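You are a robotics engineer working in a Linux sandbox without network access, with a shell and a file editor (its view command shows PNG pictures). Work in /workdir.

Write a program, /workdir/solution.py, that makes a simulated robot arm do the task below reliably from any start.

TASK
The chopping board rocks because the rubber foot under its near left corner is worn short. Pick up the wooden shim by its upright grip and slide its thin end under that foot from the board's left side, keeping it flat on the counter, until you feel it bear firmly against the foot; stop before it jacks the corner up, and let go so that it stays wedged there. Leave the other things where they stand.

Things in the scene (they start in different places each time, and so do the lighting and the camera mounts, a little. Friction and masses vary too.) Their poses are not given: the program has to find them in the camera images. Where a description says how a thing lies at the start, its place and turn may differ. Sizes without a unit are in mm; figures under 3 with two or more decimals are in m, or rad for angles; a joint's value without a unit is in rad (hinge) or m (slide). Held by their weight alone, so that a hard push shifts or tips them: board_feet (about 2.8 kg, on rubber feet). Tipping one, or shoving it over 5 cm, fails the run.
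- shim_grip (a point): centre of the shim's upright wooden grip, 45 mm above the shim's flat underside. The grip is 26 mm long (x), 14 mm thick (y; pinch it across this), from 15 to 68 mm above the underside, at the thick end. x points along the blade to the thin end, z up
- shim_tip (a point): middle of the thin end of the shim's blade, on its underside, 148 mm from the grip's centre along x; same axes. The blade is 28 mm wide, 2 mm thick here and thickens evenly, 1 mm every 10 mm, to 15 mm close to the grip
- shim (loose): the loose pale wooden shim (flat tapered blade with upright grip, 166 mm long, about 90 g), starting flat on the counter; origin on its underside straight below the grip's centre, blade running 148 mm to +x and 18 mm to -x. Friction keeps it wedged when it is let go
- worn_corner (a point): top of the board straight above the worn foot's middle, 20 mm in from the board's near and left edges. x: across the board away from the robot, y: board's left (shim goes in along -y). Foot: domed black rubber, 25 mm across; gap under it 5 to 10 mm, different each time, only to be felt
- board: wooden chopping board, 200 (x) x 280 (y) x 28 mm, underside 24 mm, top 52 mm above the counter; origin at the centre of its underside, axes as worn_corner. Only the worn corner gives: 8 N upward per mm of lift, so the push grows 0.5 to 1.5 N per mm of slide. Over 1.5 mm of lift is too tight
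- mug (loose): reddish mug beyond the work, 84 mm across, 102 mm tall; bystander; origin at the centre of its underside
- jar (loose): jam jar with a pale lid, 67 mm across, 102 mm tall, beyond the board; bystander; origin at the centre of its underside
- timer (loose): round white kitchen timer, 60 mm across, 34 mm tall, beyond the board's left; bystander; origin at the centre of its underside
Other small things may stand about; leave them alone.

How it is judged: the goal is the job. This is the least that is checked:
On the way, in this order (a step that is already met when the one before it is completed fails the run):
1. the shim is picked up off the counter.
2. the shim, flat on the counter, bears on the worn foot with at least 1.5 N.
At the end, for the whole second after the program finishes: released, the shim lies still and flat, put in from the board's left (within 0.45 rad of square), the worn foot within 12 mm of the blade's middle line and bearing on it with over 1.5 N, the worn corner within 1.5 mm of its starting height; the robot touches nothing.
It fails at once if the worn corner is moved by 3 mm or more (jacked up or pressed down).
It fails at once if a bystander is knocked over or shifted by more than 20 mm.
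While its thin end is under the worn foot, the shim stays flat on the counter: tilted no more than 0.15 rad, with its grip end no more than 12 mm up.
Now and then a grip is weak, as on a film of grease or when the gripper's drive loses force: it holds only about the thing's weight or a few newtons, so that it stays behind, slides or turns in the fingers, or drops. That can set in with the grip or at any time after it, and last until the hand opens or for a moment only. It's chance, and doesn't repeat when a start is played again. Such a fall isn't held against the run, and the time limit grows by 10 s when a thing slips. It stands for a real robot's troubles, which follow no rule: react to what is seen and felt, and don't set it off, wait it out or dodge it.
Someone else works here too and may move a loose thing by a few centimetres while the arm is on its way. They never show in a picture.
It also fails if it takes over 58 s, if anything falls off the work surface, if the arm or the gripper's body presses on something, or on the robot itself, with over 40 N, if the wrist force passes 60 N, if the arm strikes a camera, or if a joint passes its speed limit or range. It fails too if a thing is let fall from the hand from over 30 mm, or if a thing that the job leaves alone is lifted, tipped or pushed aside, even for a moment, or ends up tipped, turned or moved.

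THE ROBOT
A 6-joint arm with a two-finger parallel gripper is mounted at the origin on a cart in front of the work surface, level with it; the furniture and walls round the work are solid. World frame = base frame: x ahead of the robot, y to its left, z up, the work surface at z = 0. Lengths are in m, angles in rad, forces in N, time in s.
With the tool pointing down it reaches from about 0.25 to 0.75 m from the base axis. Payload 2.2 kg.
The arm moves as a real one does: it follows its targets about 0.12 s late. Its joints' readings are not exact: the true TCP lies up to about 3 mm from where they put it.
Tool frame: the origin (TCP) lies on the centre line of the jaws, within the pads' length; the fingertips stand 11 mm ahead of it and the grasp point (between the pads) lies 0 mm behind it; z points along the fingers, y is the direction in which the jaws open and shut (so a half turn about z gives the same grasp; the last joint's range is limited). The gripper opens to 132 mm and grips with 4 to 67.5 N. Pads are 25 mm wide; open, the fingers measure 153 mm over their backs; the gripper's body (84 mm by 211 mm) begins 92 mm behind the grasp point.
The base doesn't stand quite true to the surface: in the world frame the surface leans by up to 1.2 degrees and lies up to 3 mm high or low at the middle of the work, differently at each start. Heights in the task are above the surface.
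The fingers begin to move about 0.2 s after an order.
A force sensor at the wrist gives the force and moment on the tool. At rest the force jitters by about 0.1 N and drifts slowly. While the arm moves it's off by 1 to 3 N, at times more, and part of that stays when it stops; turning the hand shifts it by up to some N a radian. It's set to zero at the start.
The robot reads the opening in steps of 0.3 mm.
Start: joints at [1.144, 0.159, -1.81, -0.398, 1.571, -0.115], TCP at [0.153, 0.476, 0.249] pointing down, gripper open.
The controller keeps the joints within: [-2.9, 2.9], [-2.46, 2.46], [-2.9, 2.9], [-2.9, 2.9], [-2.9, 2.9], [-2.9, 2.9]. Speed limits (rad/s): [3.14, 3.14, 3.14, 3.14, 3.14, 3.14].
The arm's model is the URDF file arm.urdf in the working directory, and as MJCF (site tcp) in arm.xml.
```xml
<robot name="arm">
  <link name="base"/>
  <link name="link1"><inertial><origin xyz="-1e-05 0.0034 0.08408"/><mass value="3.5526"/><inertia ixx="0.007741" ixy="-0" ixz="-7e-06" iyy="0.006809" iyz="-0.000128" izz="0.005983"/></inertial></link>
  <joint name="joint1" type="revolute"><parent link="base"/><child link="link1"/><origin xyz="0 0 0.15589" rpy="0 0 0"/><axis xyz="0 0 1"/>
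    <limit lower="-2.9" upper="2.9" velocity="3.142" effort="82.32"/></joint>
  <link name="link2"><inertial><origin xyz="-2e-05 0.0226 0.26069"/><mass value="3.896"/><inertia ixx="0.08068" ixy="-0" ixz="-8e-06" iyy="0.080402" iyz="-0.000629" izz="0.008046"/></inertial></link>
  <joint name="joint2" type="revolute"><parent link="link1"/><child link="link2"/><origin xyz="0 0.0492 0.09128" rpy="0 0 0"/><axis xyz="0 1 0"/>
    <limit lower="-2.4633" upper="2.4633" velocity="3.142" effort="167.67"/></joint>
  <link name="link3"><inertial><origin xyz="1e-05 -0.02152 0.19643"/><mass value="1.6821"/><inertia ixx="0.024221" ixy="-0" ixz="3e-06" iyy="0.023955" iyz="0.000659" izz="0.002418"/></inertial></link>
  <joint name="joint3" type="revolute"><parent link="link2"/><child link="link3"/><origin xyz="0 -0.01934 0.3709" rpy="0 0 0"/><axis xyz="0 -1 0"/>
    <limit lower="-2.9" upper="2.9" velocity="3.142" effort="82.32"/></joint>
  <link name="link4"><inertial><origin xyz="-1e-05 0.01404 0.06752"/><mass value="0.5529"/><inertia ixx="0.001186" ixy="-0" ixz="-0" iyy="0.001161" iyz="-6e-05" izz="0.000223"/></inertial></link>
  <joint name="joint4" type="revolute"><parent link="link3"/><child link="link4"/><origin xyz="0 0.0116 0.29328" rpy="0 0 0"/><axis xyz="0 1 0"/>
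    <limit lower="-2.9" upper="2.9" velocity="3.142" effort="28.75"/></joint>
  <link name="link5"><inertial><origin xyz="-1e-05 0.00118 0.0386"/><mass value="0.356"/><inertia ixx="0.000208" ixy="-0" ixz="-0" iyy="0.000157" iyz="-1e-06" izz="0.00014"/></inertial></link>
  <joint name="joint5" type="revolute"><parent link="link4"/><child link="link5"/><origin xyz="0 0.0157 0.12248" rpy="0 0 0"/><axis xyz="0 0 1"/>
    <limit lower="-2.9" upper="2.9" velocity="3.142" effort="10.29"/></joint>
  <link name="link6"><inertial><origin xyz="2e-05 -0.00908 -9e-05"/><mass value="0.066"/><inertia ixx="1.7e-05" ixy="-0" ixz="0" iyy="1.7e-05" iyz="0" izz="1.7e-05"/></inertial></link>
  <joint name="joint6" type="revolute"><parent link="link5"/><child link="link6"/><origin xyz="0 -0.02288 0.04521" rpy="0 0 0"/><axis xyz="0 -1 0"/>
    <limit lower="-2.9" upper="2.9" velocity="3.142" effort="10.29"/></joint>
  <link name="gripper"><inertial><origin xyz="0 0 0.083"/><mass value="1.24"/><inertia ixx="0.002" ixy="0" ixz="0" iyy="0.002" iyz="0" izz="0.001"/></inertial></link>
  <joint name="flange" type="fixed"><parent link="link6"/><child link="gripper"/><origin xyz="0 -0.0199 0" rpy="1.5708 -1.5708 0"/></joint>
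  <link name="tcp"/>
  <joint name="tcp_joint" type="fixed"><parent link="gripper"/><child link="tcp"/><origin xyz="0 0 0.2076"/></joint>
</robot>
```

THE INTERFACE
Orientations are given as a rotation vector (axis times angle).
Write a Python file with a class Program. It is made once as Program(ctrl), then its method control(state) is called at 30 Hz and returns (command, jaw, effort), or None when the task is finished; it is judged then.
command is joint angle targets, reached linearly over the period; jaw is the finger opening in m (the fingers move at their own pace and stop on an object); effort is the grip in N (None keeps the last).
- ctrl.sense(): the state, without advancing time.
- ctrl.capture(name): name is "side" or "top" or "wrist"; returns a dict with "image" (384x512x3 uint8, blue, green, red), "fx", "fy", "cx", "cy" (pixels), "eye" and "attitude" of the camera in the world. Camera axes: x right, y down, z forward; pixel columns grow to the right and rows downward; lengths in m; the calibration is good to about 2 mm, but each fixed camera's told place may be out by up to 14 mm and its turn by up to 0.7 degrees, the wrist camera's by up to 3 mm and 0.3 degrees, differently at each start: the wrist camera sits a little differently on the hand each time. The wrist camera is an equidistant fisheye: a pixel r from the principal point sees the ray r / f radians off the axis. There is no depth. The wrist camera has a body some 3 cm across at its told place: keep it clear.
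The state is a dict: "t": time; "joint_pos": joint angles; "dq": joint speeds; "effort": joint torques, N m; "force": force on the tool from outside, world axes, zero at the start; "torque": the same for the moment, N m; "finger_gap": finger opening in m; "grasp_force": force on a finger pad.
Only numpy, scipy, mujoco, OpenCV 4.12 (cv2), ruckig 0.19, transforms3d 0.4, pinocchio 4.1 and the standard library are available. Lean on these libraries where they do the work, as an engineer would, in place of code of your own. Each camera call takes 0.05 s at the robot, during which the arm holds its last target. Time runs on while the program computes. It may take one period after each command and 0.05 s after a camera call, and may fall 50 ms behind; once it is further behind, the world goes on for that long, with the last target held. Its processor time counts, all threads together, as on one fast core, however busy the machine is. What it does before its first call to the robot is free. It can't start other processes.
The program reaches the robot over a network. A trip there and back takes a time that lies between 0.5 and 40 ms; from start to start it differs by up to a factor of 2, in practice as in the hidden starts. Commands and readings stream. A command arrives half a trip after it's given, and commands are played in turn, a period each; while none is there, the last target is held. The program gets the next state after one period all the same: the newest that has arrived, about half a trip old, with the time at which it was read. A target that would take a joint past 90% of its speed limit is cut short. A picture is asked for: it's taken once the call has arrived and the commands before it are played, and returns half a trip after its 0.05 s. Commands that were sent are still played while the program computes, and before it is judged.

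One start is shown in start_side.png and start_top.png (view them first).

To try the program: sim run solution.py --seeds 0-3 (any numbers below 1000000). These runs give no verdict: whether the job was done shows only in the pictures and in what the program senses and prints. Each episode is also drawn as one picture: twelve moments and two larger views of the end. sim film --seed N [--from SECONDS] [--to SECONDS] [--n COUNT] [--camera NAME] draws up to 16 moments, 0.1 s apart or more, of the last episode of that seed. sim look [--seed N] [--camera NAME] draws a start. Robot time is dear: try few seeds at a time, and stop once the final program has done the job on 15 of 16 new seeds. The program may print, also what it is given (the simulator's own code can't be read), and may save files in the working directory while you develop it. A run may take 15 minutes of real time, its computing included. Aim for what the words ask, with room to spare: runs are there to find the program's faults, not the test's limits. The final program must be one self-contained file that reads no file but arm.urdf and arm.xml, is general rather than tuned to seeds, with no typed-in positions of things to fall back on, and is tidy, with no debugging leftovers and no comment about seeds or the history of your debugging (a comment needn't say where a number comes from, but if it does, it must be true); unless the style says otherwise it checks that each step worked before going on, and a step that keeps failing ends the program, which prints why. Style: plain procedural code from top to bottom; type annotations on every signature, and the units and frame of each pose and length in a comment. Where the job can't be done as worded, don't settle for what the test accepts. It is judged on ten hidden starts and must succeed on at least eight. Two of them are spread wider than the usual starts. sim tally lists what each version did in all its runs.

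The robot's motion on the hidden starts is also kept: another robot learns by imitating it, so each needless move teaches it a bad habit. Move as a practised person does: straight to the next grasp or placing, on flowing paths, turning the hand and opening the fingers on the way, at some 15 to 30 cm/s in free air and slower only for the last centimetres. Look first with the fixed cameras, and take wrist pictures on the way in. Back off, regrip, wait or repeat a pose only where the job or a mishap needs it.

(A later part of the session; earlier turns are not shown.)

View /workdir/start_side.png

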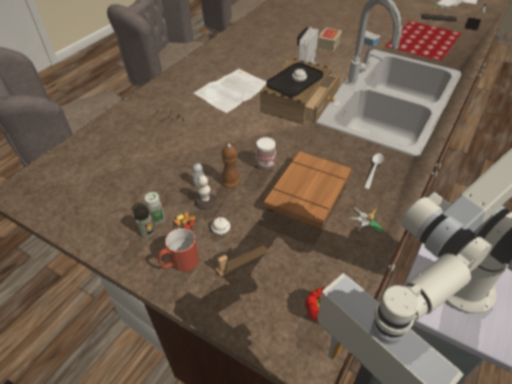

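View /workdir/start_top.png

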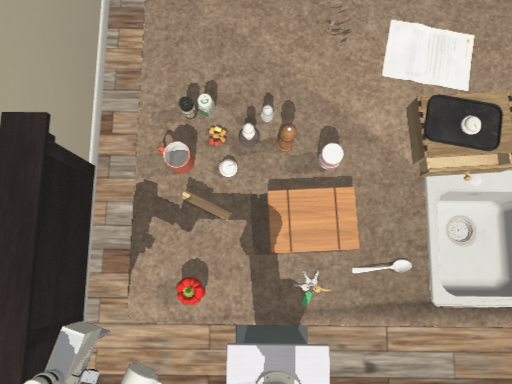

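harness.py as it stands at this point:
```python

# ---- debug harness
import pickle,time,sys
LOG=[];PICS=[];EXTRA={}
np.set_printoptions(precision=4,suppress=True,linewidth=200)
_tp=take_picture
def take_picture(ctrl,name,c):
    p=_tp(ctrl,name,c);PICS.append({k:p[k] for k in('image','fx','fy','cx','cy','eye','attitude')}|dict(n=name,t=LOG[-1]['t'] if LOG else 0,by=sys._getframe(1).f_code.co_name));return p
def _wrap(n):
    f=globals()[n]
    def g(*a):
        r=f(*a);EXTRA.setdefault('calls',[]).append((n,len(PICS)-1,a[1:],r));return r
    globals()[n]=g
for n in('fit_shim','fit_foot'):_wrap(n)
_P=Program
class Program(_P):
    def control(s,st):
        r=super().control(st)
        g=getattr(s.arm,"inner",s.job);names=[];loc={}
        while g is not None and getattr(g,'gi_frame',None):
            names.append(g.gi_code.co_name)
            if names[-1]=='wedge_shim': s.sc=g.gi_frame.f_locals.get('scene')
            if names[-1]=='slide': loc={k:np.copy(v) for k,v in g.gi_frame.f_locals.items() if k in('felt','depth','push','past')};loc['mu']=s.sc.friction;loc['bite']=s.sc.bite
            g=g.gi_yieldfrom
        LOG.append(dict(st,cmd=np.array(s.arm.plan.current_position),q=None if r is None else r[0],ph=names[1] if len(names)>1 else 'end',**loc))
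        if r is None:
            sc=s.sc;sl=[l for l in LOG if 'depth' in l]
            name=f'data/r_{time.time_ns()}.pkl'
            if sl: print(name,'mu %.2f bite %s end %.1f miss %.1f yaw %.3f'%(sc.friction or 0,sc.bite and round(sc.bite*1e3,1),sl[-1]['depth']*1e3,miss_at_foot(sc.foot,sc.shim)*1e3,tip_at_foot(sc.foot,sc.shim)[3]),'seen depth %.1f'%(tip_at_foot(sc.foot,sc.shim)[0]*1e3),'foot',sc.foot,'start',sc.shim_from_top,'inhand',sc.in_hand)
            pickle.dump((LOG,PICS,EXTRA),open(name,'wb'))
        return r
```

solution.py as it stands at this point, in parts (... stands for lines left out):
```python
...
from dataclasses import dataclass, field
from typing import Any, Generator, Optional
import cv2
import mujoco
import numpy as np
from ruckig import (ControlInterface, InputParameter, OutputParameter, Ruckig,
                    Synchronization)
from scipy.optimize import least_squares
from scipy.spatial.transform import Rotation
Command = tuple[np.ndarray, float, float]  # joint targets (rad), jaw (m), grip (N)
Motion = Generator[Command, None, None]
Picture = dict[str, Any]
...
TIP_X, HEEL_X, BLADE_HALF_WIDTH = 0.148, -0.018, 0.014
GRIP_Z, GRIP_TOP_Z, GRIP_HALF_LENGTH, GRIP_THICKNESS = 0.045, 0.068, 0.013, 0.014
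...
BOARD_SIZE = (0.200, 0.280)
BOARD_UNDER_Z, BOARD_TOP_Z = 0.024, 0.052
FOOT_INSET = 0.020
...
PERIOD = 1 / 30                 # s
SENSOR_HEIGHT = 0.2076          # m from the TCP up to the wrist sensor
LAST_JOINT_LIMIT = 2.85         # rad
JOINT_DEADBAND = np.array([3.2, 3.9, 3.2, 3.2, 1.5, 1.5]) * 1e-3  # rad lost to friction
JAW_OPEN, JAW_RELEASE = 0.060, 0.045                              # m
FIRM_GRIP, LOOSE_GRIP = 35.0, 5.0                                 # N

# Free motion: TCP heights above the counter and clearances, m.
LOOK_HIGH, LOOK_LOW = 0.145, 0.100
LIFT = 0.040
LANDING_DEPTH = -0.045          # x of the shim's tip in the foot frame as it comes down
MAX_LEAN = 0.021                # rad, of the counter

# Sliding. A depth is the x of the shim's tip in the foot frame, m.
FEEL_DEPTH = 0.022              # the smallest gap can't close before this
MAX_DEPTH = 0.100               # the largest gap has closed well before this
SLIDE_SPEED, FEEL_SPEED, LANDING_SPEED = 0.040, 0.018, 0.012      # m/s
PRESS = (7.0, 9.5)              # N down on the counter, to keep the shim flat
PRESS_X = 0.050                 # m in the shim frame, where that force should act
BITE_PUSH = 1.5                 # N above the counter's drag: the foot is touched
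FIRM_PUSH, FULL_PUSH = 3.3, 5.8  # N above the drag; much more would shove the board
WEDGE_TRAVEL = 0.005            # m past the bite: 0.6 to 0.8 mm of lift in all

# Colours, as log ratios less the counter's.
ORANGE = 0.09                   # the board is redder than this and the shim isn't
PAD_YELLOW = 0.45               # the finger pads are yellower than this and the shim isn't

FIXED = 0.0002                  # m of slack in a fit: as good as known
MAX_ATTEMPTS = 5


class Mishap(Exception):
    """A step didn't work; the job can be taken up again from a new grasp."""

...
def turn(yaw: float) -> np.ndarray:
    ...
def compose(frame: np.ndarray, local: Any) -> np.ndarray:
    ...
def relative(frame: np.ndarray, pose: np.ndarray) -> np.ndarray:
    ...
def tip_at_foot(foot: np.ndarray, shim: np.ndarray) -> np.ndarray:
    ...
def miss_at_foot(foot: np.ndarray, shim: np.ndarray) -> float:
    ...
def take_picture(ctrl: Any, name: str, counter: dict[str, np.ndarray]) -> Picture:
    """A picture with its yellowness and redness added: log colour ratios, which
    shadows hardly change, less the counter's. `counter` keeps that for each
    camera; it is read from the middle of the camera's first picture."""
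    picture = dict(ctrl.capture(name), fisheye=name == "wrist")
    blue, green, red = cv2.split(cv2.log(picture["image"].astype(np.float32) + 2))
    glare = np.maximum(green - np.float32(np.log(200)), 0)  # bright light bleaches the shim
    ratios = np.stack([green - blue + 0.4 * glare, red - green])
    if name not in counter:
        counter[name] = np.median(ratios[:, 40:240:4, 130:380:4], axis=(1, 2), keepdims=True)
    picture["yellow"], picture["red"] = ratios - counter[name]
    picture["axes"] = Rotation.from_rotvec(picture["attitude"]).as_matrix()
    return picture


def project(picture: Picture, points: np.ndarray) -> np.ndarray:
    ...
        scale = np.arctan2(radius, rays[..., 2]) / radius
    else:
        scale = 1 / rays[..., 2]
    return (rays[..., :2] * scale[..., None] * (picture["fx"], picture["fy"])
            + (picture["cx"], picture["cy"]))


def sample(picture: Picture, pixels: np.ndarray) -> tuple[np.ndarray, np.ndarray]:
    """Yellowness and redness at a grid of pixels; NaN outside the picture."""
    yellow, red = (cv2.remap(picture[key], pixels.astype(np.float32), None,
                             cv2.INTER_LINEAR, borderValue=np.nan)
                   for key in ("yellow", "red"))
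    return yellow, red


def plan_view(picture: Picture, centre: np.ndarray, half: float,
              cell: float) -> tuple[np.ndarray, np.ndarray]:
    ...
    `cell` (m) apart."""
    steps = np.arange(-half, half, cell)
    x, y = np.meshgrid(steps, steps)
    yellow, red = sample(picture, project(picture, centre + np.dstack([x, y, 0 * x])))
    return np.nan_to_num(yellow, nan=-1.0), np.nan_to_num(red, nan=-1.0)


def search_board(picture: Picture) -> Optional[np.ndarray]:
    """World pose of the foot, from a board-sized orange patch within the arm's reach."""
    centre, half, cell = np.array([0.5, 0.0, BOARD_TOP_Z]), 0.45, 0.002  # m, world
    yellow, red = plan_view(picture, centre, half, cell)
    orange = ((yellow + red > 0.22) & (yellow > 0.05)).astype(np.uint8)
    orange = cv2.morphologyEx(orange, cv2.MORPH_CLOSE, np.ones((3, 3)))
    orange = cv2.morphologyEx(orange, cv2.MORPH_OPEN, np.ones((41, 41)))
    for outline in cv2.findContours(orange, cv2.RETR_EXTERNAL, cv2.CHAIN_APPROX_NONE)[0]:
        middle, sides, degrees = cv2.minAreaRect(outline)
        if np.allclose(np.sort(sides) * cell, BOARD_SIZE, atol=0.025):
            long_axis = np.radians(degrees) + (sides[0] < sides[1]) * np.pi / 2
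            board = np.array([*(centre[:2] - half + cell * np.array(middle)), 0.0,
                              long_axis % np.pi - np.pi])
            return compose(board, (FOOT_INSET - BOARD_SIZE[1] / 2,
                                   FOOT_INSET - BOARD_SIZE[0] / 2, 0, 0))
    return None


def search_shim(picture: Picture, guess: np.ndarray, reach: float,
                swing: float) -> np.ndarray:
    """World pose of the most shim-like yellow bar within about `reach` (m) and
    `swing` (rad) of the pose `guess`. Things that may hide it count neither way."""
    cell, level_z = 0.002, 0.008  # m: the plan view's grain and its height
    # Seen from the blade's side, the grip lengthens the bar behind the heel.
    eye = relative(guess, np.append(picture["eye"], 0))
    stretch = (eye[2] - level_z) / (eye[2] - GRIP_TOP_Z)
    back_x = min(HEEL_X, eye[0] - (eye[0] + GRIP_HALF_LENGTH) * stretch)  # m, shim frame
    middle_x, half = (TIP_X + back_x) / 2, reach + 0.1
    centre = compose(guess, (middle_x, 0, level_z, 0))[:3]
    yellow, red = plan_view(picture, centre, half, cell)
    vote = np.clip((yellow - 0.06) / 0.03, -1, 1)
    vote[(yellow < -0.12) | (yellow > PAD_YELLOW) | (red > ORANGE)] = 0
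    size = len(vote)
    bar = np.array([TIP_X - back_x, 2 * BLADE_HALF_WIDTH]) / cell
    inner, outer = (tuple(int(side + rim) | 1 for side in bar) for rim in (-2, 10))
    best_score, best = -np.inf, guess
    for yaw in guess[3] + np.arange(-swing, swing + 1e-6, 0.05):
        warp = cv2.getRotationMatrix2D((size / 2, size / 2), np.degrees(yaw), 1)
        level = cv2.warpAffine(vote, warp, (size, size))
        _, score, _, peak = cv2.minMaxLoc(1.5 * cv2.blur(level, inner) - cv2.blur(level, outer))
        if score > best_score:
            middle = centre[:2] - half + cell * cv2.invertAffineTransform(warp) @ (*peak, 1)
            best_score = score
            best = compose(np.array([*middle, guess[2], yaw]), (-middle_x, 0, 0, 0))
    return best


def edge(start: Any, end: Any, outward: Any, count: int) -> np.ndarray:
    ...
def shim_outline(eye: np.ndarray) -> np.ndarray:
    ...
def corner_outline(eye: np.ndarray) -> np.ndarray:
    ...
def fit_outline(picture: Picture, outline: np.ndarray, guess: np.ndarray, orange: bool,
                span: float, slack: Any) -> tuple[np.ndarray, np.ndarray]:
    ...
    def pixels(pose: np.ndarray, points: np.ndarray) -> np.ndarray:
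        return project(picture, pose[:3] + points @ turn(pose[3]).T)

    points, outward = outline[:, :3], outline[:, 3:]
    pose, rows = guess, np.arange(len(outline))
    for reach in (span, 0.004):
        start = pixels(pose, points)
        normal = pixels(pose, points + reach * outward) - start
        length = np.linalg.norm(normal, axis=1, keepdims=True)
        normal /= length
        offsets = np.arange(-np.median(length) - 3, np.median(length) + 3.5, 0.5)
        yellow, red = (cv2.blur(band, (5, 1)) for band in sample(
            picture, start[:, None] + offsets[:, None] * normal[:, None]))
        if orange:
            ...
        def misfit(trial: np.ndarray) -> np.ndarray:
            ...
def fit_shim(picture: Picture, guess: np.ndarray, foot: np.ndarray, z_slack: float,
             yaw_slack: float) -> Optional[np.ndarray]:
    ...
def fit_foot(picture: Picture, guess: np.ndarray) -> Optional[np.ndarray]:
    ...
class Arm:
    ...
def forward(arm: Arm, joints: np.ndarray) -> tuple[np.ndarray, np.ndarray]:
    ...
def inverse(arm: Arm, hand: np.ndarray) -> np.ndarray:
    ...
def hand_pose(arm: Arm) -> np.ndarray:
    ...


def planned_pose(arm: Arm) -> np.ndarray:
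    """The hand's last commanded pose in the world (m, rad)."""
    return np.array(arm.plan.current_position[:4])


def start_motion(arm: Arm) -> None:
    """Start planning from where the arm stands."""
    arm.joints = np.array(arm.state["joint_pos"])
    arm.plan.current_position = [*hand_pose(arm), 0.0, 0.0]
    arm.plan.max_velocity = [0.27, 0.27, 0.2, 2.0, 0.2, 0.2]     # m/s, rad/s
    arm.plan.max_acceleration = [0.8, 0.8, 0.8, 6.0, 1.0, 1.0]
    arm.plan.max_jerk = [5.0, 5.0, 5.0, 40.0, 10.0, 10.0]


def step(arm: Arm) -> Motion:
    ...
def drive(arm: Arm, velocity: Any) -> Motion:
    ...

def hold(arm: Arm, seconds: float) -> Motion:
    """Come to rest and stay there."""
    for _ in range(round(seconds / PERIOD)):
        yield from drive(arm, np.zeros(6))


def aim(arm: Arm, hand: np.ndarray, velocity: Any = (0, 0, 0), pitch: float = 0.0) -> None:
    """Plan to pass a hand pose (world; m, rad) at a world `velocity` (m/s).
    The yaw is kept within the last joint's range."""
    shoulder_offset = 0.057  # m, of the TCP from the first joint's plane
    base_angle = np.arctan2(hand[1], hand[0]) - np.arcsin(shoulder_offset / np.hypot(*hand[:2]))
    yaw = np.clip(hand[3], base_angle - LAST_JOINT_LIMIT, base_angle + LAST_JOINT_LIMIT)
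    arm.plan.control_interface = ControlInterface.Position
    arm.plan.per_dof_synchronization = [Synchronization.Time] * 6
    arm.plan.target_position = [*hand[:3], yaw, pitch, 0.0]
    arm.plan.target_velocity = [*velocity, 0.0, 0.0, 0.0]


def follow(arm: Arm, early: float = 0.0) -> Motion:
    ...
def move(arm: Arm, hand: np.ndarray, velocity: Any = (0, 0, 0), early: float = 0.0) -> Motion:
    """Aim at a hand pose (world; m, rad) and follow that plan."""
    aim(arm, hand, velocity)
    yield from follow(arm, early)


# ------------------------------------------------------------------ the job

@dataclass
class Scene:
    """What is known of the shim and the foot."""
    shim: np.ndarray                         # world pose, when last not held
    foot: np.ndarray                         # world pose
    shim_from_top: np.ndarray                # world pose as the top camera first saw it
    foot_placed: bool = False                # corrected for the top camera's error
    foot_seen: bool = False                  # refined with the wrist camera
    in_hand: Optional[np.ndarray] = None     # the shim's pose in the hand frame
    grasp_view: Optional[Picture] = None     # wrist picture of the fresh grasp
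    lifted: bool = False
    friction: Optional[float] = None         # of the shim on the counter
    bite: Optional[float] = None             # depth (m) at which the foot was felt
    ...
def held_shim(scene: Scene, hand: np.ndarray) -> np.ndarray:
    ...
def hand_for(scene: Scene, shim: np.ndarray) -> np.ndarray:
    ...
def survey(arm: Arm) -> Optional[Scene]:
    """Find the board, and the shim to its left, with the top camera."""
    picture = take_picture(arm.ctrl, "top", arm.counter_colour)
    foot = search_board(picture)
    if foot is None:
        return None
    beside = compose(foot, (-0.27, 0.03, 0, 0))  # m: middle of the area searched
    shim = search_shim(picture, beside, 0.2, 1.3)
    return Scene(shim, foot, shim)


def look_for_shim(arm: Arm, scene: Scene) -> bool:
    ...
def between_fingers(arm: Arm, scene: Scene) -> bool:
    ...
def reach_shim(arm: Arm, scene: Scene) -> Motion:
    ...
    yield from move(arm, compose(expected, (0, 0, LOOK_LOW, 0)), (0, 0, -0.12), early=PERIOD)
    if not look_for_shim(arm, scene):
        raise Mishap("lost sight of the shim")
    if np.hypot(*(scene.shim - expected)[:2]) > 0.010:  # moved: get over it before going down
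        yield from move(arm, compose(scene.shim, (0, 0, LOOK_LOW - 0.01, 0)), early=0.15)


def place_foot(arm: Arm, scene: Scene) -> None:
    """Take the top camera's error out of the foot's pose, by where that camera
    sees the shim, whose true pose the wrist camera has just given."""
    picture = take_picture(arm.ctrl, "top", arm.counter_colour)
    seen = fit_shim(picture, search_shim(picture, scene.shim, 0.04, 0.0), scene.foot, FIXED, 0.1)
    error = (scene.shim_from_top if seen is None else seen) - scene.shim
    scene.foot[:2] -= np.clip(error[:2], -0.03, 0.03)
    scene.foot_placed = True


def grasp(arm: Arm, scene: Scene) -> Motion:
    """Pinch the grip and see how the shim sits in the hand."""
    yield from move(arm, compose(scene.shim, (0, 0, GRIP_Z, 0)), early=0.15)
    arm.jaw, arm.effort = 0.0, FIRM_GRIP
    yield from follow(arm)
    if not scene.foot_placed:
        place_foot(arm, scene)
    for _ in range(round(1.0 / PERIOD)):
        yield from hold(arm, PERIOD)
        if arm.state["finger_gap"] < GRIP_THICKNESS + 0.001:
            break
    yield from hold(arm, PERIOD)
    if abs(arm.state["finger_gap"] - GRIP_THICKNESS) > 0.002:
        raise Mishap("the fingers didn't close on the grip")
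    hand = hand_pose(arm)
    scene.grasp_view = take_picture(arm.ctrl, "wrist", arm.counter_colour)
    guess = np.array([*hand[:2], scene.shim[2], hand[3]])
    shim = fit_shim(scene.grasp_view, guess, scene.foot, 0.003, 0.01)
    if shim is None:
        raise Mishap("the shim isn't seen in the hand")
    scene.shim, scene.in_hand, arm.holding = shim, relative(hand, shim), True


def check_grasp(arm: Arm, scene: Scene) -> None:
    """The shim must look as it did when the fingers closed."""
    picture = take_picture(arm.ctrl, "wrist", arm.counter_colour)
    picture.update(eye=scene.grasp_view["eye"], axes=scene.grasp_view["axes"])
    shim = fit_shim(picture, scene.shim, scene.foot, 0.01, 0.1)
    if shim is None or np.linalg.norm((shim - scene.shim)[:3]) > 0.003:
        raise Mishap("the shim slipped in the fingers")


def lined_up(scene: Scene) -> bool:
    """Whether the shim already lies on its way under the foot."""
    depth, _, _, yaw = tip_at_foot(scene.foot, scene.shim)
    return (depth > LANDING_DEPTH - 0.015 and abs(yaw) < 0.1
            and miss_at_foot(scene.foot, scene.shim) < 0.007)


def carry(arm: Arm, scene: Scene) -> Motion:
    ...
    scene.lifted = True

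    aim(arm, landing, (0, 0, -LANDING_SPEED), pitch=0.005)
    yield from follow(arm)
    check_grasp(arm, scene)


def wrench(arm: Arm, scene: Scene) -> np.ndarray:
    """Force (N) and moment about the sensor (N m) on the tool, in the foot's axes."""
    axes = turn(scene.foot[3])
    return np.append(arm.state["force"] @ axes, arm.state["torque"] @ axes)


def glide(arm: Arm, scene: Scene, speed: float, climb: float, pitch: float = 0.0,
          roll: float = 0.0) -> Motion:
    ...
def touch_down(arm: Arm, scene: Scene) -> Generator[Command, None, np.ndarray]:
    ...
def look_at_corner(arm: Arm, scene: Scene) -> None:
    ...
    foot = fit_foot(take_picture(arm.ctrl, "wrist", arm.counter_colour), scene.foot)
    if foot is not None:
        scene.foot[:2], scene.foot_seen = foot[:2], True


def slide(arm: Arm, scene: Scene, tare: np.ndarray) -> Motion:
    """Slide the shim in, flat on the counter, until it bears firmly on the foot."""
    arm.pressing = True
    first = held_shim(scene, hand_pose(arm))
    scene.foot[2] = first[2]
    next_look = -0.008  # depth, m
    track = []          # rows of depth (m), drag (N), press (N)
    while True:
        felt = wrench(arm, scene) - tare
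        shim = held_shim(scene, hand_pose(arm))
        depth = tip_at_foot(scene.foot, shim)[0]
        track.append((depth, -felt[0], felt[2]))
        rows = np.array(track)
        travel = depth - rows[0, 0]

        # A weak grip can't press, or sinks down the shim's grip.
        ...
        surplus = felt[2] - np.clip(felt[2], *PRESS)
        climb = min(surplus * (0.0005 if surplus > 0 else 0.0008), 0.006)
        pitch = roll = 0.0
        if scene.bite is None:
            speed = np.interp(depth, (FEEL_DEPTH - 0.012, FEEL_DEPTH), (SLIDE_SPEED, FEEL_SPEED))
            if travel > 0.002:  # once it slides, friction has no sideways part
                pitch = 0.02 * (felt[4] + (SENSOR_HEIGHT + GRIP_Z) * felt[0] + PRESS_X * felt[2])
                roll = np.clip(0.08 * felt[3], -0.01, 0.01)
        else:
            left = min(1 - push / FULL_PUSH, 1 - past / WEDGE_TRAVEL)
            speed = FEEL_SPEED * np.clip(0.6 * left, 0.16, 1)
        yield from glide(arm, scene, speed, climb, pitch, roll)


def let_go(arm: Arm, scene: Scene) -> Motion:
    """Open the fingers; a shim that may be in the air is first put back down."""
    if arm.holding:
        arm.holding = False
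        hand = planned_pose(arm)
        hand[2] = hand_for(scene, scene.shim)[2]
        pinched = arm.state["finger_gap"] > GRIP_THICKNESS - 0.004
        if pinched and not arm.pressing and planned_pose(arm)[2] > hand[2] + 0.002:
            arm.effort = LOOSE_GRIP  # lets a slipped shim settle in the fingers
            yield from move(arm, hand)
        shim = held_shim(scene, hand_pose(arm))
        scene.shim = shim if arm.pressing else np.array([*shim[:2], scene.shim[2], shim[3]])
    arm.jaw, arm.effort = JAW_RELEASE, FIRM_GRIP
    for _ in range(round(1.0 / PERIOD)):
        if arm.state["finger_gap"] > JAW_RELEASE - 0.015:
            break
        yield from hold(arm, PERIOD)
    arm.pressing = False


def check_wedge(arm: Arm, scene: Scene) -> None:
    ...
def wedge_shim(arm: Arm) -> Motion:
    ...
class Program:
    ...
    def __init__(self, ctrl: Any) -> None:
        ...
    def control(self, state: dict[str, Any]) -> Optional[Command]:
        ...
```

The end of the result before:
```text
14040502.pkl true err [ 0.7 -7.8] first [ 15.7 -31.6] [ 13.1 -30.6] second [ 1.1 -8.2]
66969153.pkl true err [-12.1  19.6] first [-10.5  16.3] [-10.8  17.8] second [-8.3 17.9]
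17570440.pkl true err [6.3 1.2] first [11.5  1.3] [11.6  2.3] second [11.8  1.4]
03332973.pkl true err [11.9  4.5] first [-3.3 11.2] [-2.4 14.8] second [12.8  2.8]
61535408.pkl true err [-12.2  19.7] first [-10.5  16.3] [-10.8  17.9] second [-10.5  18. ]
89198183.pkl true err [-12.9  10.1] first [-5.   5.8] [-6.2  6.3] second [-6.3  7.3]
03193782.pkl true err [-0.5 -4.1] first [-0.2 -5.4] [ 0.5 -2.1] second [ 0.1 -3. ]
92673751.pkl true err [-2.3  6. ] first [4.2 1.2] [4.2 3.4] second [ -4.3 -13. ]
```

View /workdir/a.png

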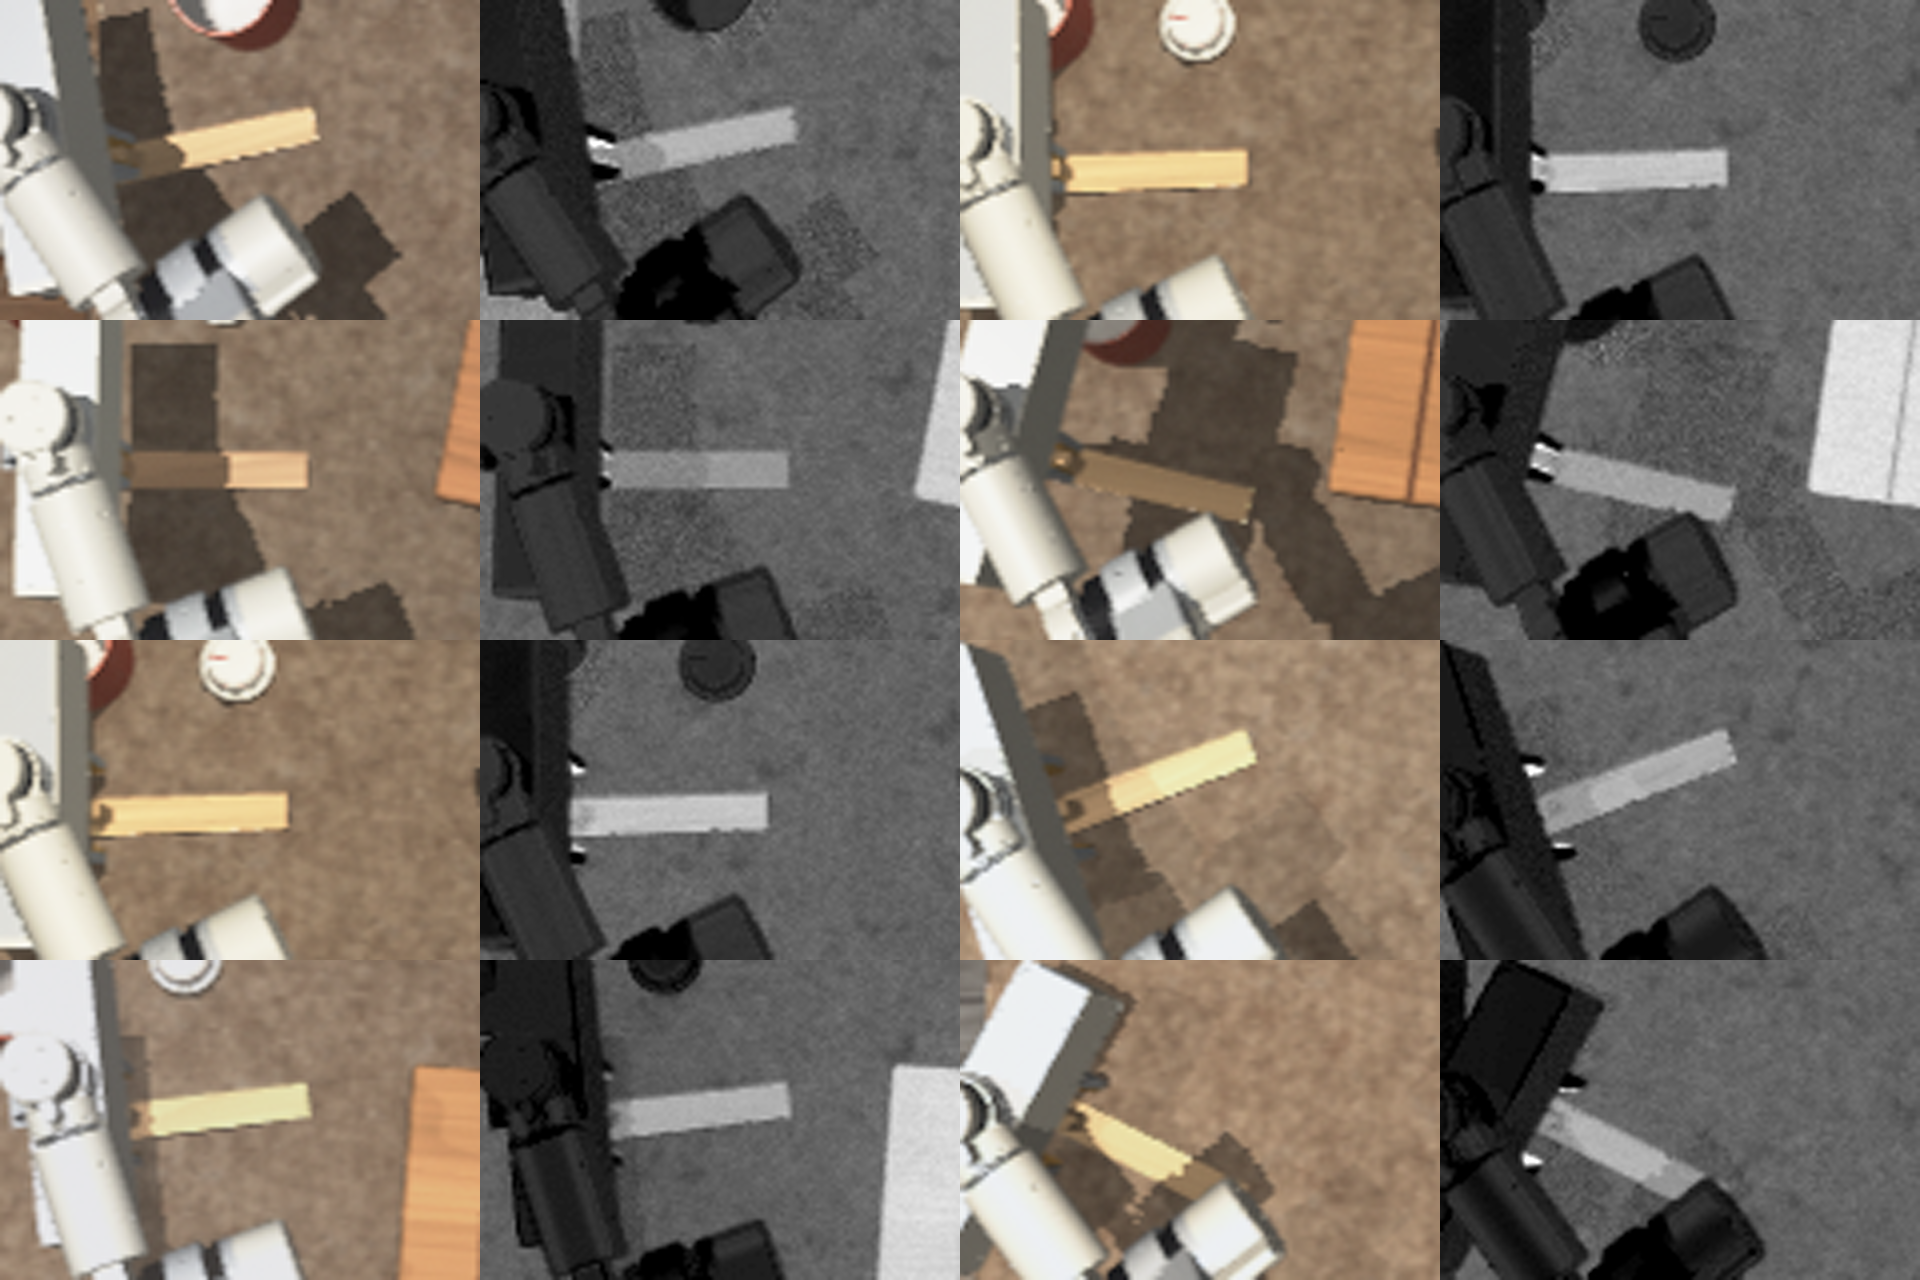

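```bash
cd /workdir; cat > o4.py <<'E'
import pickle,glob,numpy as np,cv2,solution as S,off,sys,time
np.set_printoptions(precision=1)
def grain(p,centre,half,cell=.002):
    steps=np.arange(-half,half,cell);x,y=np.meshgrid(steps,steps)
    px=S.project(p,centre+np.dstack([x,y,0*x])).astype(np.float32)
    yel,red=(cv2.GaussianBlur(a,(0,0),1) for a in S.sample(p,px))
    g=cv2.GaussianBlur(np.log(cv2.remap(p['image'],px,None,cv2.INTER_LINEAR).sum(axis=2,dtype=np.float32)+1),(0,0),1.)
    d=g-cv2.GaussianBlur(g,(0,0),3.)
    bad=~((abs(yel)<.08)&(abs(red)<.06)&(abs(d)<.08))
    return d*(cv2.dilate(bad.astype(np.uint8),np.ones((7,7)))==0)
out=[]
for f in sorted(glob.glob('data/r_*')):
    log,pics,ex=pickle.load(open(f,'rb'));off.REF.clear();PP=[off.P(p) for p in pics]
    foot=S.search_board(PP[0]);true=[c[3] for c in ex['calls'] if c[0]=='fit_foot' and c[3] is not None][0]
    r=[]
    for c in ex['calls']:
        if pics[c[1]]['by'] in('grasp','check_grasp'):
            p=PP[c[1]];ctr=np.array([*p['eye'][:2],0]);t0=time.time()
            a=grain(p,ctr,.13);b=grain(PP[0],ctr,.17)
            m=cv2.matchTemplate(b,a,cv2.TM_CCORR_NORMED);_,v,_,l=cv2.minMaxLoc(m);m2=m.copy();cv2.circle(m2,l,5,0,-1)
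            r.append(f'{(np.array(l)-20)*2} {v:.2f}/{m2.max():.2f}')
    out.append(np.clip(128+1500*np.hstack([b,np.pad(a,(len(b)-len(a))//2)]),0,255))
    print(f[-12:],'true',(foot-true)[:2]*1e3,r,round(time.time()-t0,3))
cv2.imwrite('a.png',cv2.resize(np.vstack([np.hstack(out[i:i+2]) for i in range(0,8,2)]),None,fx=2,fy=2))
E
python3 o4.py
```

```text
14040502.pkl true [ 0.7 -7.8] ['[ -2 -10] 0.38/0.09', '[  0 -10] 0.46/0.08', '[  0 -10] 0.50/0.10'] 0.005
66969153.pkl true [-12.1  19.6] ['[-12  18] 0.65/0.09', '[-10  18] 0.68/0.09', '[-10  18] 0.68/0.11'] 0.005
17570440.pkl true [6.3 1.2] ['[10  2] 0.50/0.08', '[10  2] 0.59/0.08', '[10  0] 0.48/0.09'] 0.005
03332973.pkl true [11.9  4.5] ['[14  6] 0.50/0.11', '[14  6] 0.56/0.07', '[14  6] 0.42/0.08'] 0.006
61535408.pkl true [-12.2  19.7] ['[-10  18] 0.64/0.09', '[-10  18] 0.61/0.08', '[-10  18] 0.70/0.12'] 0.006
89198183.pkl true [-12.9  10.1] ['[-8  6] 0.47/0.09', '[-8  6] 0.53/0.09', '[-10   6] 0.42/0.09'] 0.006
03193782.pkl true [-0.5 -4.1] ['[ 0 -2] 0.50/0.07', '[ 0 -2] 0.47/0.07', '[ 0 -4] 0.43/0.09'] 0.006
92673751.pkl true [-2.3  6. ] ['[4 4] 0.45/0.10', '[2 4] 0.47/0.07', '[2 2] 0.49/0.07', '[2 4] 0.46/0.14'] 0.006
[ WARN:0@0.748] global loadsave.cpp:1063 imwrite_ Unsupported depth image for selected encoder is fallbacked to CV_8U.
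```

```bash
cd /workdir; cat > ed.py <<'E'
s=open('solution.py').read()
def rep(a,b):
    global s
    assert s.count(a)>=1,a
    s=s.replace(a,b)
def block(a,b,new):
    global s
    i=s.index(a);j=s.index(b,i);s=s[:i]+new+s[j:]
def save(): open('solution.py','w').write(s)
E
python3 - <<'E'
exec(open('ed.py').read())
block("def sample","def search_board",'''def sample(picture: Picture, pixels: np.ndarray, layer: str) -> np.ndarray:
    """One of the picture's layers at a grid of pixels; NaN outside the picture."""
    return cv2.remap(picture[layer], pixels.astype(np.float32), None, cv2.INTER_LINEAR,
                     borderValue=np.nan)


def plan_view(picture: Picture, centre: np.ndarray, half: float) -> list[np.ndarray]:
    """Yellowness, redness and lightness on a level square of half side `half` (m)
    about the world point `centre` (m). Columns run along world x and rows along
    y, one CELL apart."""
    steps = np.arange(-half, half, CELL)
    x, y = np.meshgrid(steps, steps)
    pixels = project(picture, centre + np.dstack([x, y, 0 * x]))
    return [np.nan_to_num(sample(picture, pixels, layer), nan=-1.0)
            for layer in ("yellow", "red", "light")]


def counter_grain(picture: Picture, centre: np.ndarray, half: float) -> np.ndarray:
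    """Plan view (see there) of the counter's mottling; zero on things and shadow edges."""
    yellow, red, light = (cv2.GaussianBlur(layer, (0, 0), 1)
                          for layer in plan_view(picture, centre, half))
    grain = light - cv2.GaussianBlur(light, (0, 0), 3)
    bare = (np.abs(yellow) < 0.08) & (np.abs(red) < 0.06) & (np.abs(grain) < 0.08)
    return grain * cv2.erode(bare.astype(np.uint8), np.ones((7, 7)))


def top_camera_error(top: Picture, wrist: Picture) -> Optional[np.ndarray]:
    """How far off (world x, y; m) the top camera sees the counter below the wrist camera."""
    centre, half, reach = wrist["eye"] * (1, 1, 0), 0.13, 0.044  # m
    match = cv2.matchTemplate(counter_grain(top, centre, half + reach),
                              counter_grain(wrist, centre, half), cv2.TM_CCORR_NORMED)
    _, score, _, peak = cv2.minMaxLoc(match)
    return CELL * np.array(peak) - reach if score > 0.2 else None


''')
rep('''    picture["axes"] =''','''    picture["light"] = green
    picture["axes"] =''')
rep('''    """A picture with its yellowness and redness added: log colour ratios, which
    shadows hardly change, less the counter's. `counter` keeps that for each
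    camera; it is read from the middle of the camera's first picture."""''','''    """A picture with layers added: log lightness, yellowness and redness. The last
    two are log colour ratios, which shadows hardly change, less the counter's.
    `counter` keeps those by camera, read from the middle of its first picture."""''')
rep("centre, half, cell = np.array([0.5, 0.0, BOARD_TOP_Z]), 0.45, 0.002  # m, world","centre, half = np.array([0.5, 0.0, BOARD_TOP_Z]), 0.45  # m, world")
rep("yellow, red = plan_view(picture, centre, half, cell)","yellow, red, _ = plan_view(picture, centre, half)")
rep("    cell, level_z = 0.002, 0.008  # m: the plan view's grain and its height","    level_z = 0.008  # m, the blade's mean height")
import re
s=re.sub(r'\bcell\b','CELL',s)
rep("FIXED = 0.0002 ","CELL = 0.002                    # m between the samples of a plan view\nFIXED = 0.0002 ")
rep('''        yellow, red = (cv2.blur(band, (5, 1)) for band in sample(
            picture, start[:, None] + offsets[:, None] * normal[:, None]))
''','''        band = start[:, None] + offsets[:, None] * normal[:, None]
        yellow, red = (cv2.blur(sample(picture, band, layer), (5, 1))
                       for layer in ("yellow", "red"))
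''')
rep('''    shim_from_top: np.ndarray                # world pose as the top camera first saw it
    foot_placed: bool = False                # corrected for the top camera's error
''','''    top_view: Picture
    foot_from_top: np.ndarray                # world pose as the top camera sees it
''')
rep("Scene(shim, foot, shim)","Scene(shim, foot.copy(), picture, foot)")
block("def place_foot","def grasp",'''def place_foot(scene: Scene, wrist: Picture) -> None:
    """Take the top camera's error out of the foot's pose, until the wrist sees the corner."""
    error = None if scene.foot_seen else top_camera_error(scene.top_view, wrist)
    if error is not None:
        scene.foot[:2] = scene.foot_from_top[:2] - error


''')
rep("""    if not scene.foot_placed:
        place_foot(arm, scene)
""","")
rep("    guess = np.array([*hand[:2], scene.shim[2], hand[3]])","    place_foot(scene, scene.grasp_view)\n    guess = np.array([*hand[:2], scene.shim[2], hand[3]])")
block("def check_grasp","def lined_up",'''def check_grasp(scene: Scene, wrist: Picture) -> None:
    """In a wrist picture the shim must look as it did when the fingers closed."""
    as_then = dict(wrist, eye=scene.grasp_view["eye"], axes=scene.grasp_view["axes"])
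    shim = fit_shim(as_then, scene.shim, scene.foot, 0.01, 0.1)
    if shim is None or np.linalg.norm((shim - scene.shim)[:3]) > 0.003:
        raise Mishap("the shim slipped in the fingers")


''')
block("def carry","def wrench",'''def landing_pose(scene: Scene, height: float) -> np.ndarray:
    """World pose of the hand that holds the shim in line with the foot, short of
    the board, `height` (m) above the level at which it was grasped."""
    shim = compose(scene.foot, (LANDING_DEPTH - TIP_X, 0, 0, 0))
    shim[2] = scene.shim[2] + height
    return hand_for(scene, shim)


def carry(arm: Arm, scene: Scene) -> Motion:
    """Lift the shim and bring it just above the counter, in line with the foot."""
    start = planned_pose(arm)
    overlap = tip_at_foot(scene.foot, scene.shim)[0] + FOOT_INSET + 0.010
    if overlap > 0:  # draw the tip clear of the board before lifting it
        start[:3] -= turn(start[3]) @ (overlap + 0.005, 0, 0)
        yield from move(arm, start)
    scene.bite = None

    aim(arm, start + (0, 0, LIFT, 0))
    for _ in range(5):  # clear the counter before moving across it
        yield from step(arm)
    aim(arm, landing_pose(scene, LIFT))
    arm.plan.per_dof_synchronization = [
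        Synchronization.No if axis == 2 else Synchronization.Time for axis in range(6)]
    while planned_pose(arm)[2] < start[2] + LIFT - 0.004:
        yield from step(arm)
    yield from follow(arm, early=0.4)
    picture = look(arm, "wrist")
    check_grasp(scene, picture)
    place_foot(scene, picture)
    scene.lifted = True

    distance = np.hypot(*(landing_pose(scene, 0) - start)[:2])
    aim(arm, landing_pose(scene, MAX_LEAN * distance + 0.005), (0, 0, -LANDING_SPEED))
    arm.plan.target_position = np.add(arm.plan.target_position, (0, 0, 0, 0, NOSE_DOWN, 0))
    yield from follow(arm)
    check_grasp(scene, look(arm, "wrist"))


''')
s=re.sub(r'take_picture\(arm.ctrl, ("\w+"), arm.counter_colour\)',r'look(arm, \1)',s)
rep("def start_motion",'''def look(arm: Arm, name: str) -> Picture:
    """A picture from the named camera."""
    return take_picture(arm.ctrl, name, arm.counter_colour)


def start_motion''')
rep("MAX_LEAN = 0.021                # rad, of the counter","NOSE_DOWN = 0.005               # rad of pitch as it comes down\nMAX_LEAN = 0.028                # rad, of the counter as the joints' readings have it")
rep("velocity: Any = (0, 0, 0), pitch: float = 0.0) -> None:","velocity: Any = (0, 0, 0)) -> None:")
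rep("    The yaw is kept within the last joint's range.","    Pitch and roll stay as they are; the yaw is kept within the last joint's range.")
rep("[*hand[:3], yaw, pitch, 0.0]","[*hand[:3], yaw, *arm.plan.current_position[4:]]")
rep("    arm.plan.max_velocity = [0.27, 0.27, 0.2, 2.0, 0.2, 0.2]     # m/s, rad/s\n","")
rep("    arm.plan.control_interface = ControlInterface.Position\n","""    way = np.abs(hand[:2] - planned_pose(arm)[:2]) + 1e-6
    speed = TRAVEL_SPEED * way.max() / np.hypot(*way)  # m/s along the longer axis
    arm.plan.max_velocity = [speed, speed, 0.2, 2.0, 0.2, 0.2]  # m/s, rad/s
    arm.plan.control_interface = ControlInterface.Position
""")
rep("LIFT = 0.040\n","LIFT = 0.040\nTRAVEL_SPEED = 0.28             # m/s\n")
rep("WEDGE_TRAVEL = 0.005            # m past the bite: 0.6 to 0.8 mm of lift in all","WEDGE_TRAVEL = 0.006            # m past the bite: some 0.7 mm of lift in all")
rep("np.clip(0.08 * felt[3], -0.01, 0.01)","np.clip(0.12 * felt[3], -0.012, 0.012)")
rep("    arm.pressing = True\n    first","    scene.sliding = True\n    first")
rep("    while True:\n        felt = wrench(arm, scene) - tare\n","    for _ in range(round(12.0 / PERIOD)):\n        felt = wrench(arm, scene) - tare\n        arm.pressing = np.linalg.norm(felt[:3]) > 2\n")
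rep("        yield from glide(arm, scene, speed, climb, pitch, roll)\n","""        speed *= np.clip(press / (PRESS[0] / 2), 0, 1)  # only go in while pressed flat
        yield from glide(arm, scene, speed, climb, pitch, roll)
    raise Mishap("the shim doesn't go in")
""")
rep("pinched and not arm.pressing and","pinched and not scene.sliding and")
rep("shim if arm.pressing else","shim if scene.sliding else")
rep("    arm.pressing = False\n\n\ndef check_wedge","    arm.pressing = scene.sliding = False\n\n\ndef check_wedge")
rep("    lifted: bool = False\n","    lifted: bool = False\n    sliding: bool = False                    # held down on the counter\n")
save()
h=open('harness.py').read()
h=h.replace("sys._getframe(1)","sys._getframe(2)").replace("r=f(*a);EXTRA","b=[np.copy(x) for x in a[1:]];r=f(*a);EXTRA").replace("a[1:],r))","b,None if r is None else r.copy()))").replace("'start',sc.shim_from_top,","'start',EXTRA['calls'][0][2][0],'prior err',[(c[3]-c[2][0])[:2]*1e3 for c in EXTRA['calls'] if c[0]=='fit_foot' and c[3] is not None][:1],'pics',len(PICS),'mingrasp %.0f'%min(l['grasp_force'] for l in LOG if l['ph'] in('carry','touch_down','slide')),")
open('harness.py','w').write(h)
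E
mkdir -p tops; for s in $(seq 100 147); do f=$(sim look --seed $s --camera top | cut -d' ' -f2); cp $f tops/$s.png; done; cp start_top.png tops/start.png
cat > o5.py <<'E'
import pickle,glob,numpy as np,cv2,solution as S,off
np.set_printoptions(precision=3,suppress=True)
base=pickle.load(open(sorted(glob.glob('data/p0*'))[0],'rb'))['top'];out=[];A=[]
for f in sorted(glob.glob('tops/*')):
    p=S.take_picture(off.C(dict(base,image=cv2.imread(f))),'top',{});im=p['image'].copy()
    foot=S.search_board(p)
    if foot is None: print(f,'no board');continue
    s=S.search_shim(p,S.compose(foot,(-.27,.03,0,0)),.2,1.3);ok=S.fit_shim(p,s,foot,.0002,.1)
    if ok is None: print(f,'nofit')
    A.append(np.r_[foot,s,S.tip_at_foot(foot,s)])
    u=S.project(p,np.array([foot[:3]+(0,0,.05),S.compose(foot,(-.21,0,0,0))[:3],s[:3],S.compose(s,(.148,0,0,0))[:3]])).astype(int)
    cv2.line(im,u[0],u[1],(0,255,0));cv2.line(im,u[2],u[3],(255,0,0));cv2.putText(im,f[5:8],(125,125),0,.5,(255,255,255));out.append(im[110:330,115:400])
print(np.min(A,0),'\n',np.max(A,0))
cv2.imwrite('a.png',np.vstack([np.hstack(out[i:i+7]) for i in range(0,49,7)]))
E
python3 o5.py
```

View /workdir/a.png

```text
[ 0.421 -0.057  0.    -1.768  0.4    0.251  0.    -2.071 -0.346 -0.157  0.    -0.6  ] 
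 [ 0.604  0.223  0.    -1.373  0.703  0.466  0.    -1.073  0.031  0.193  0.     0.55 ]
```

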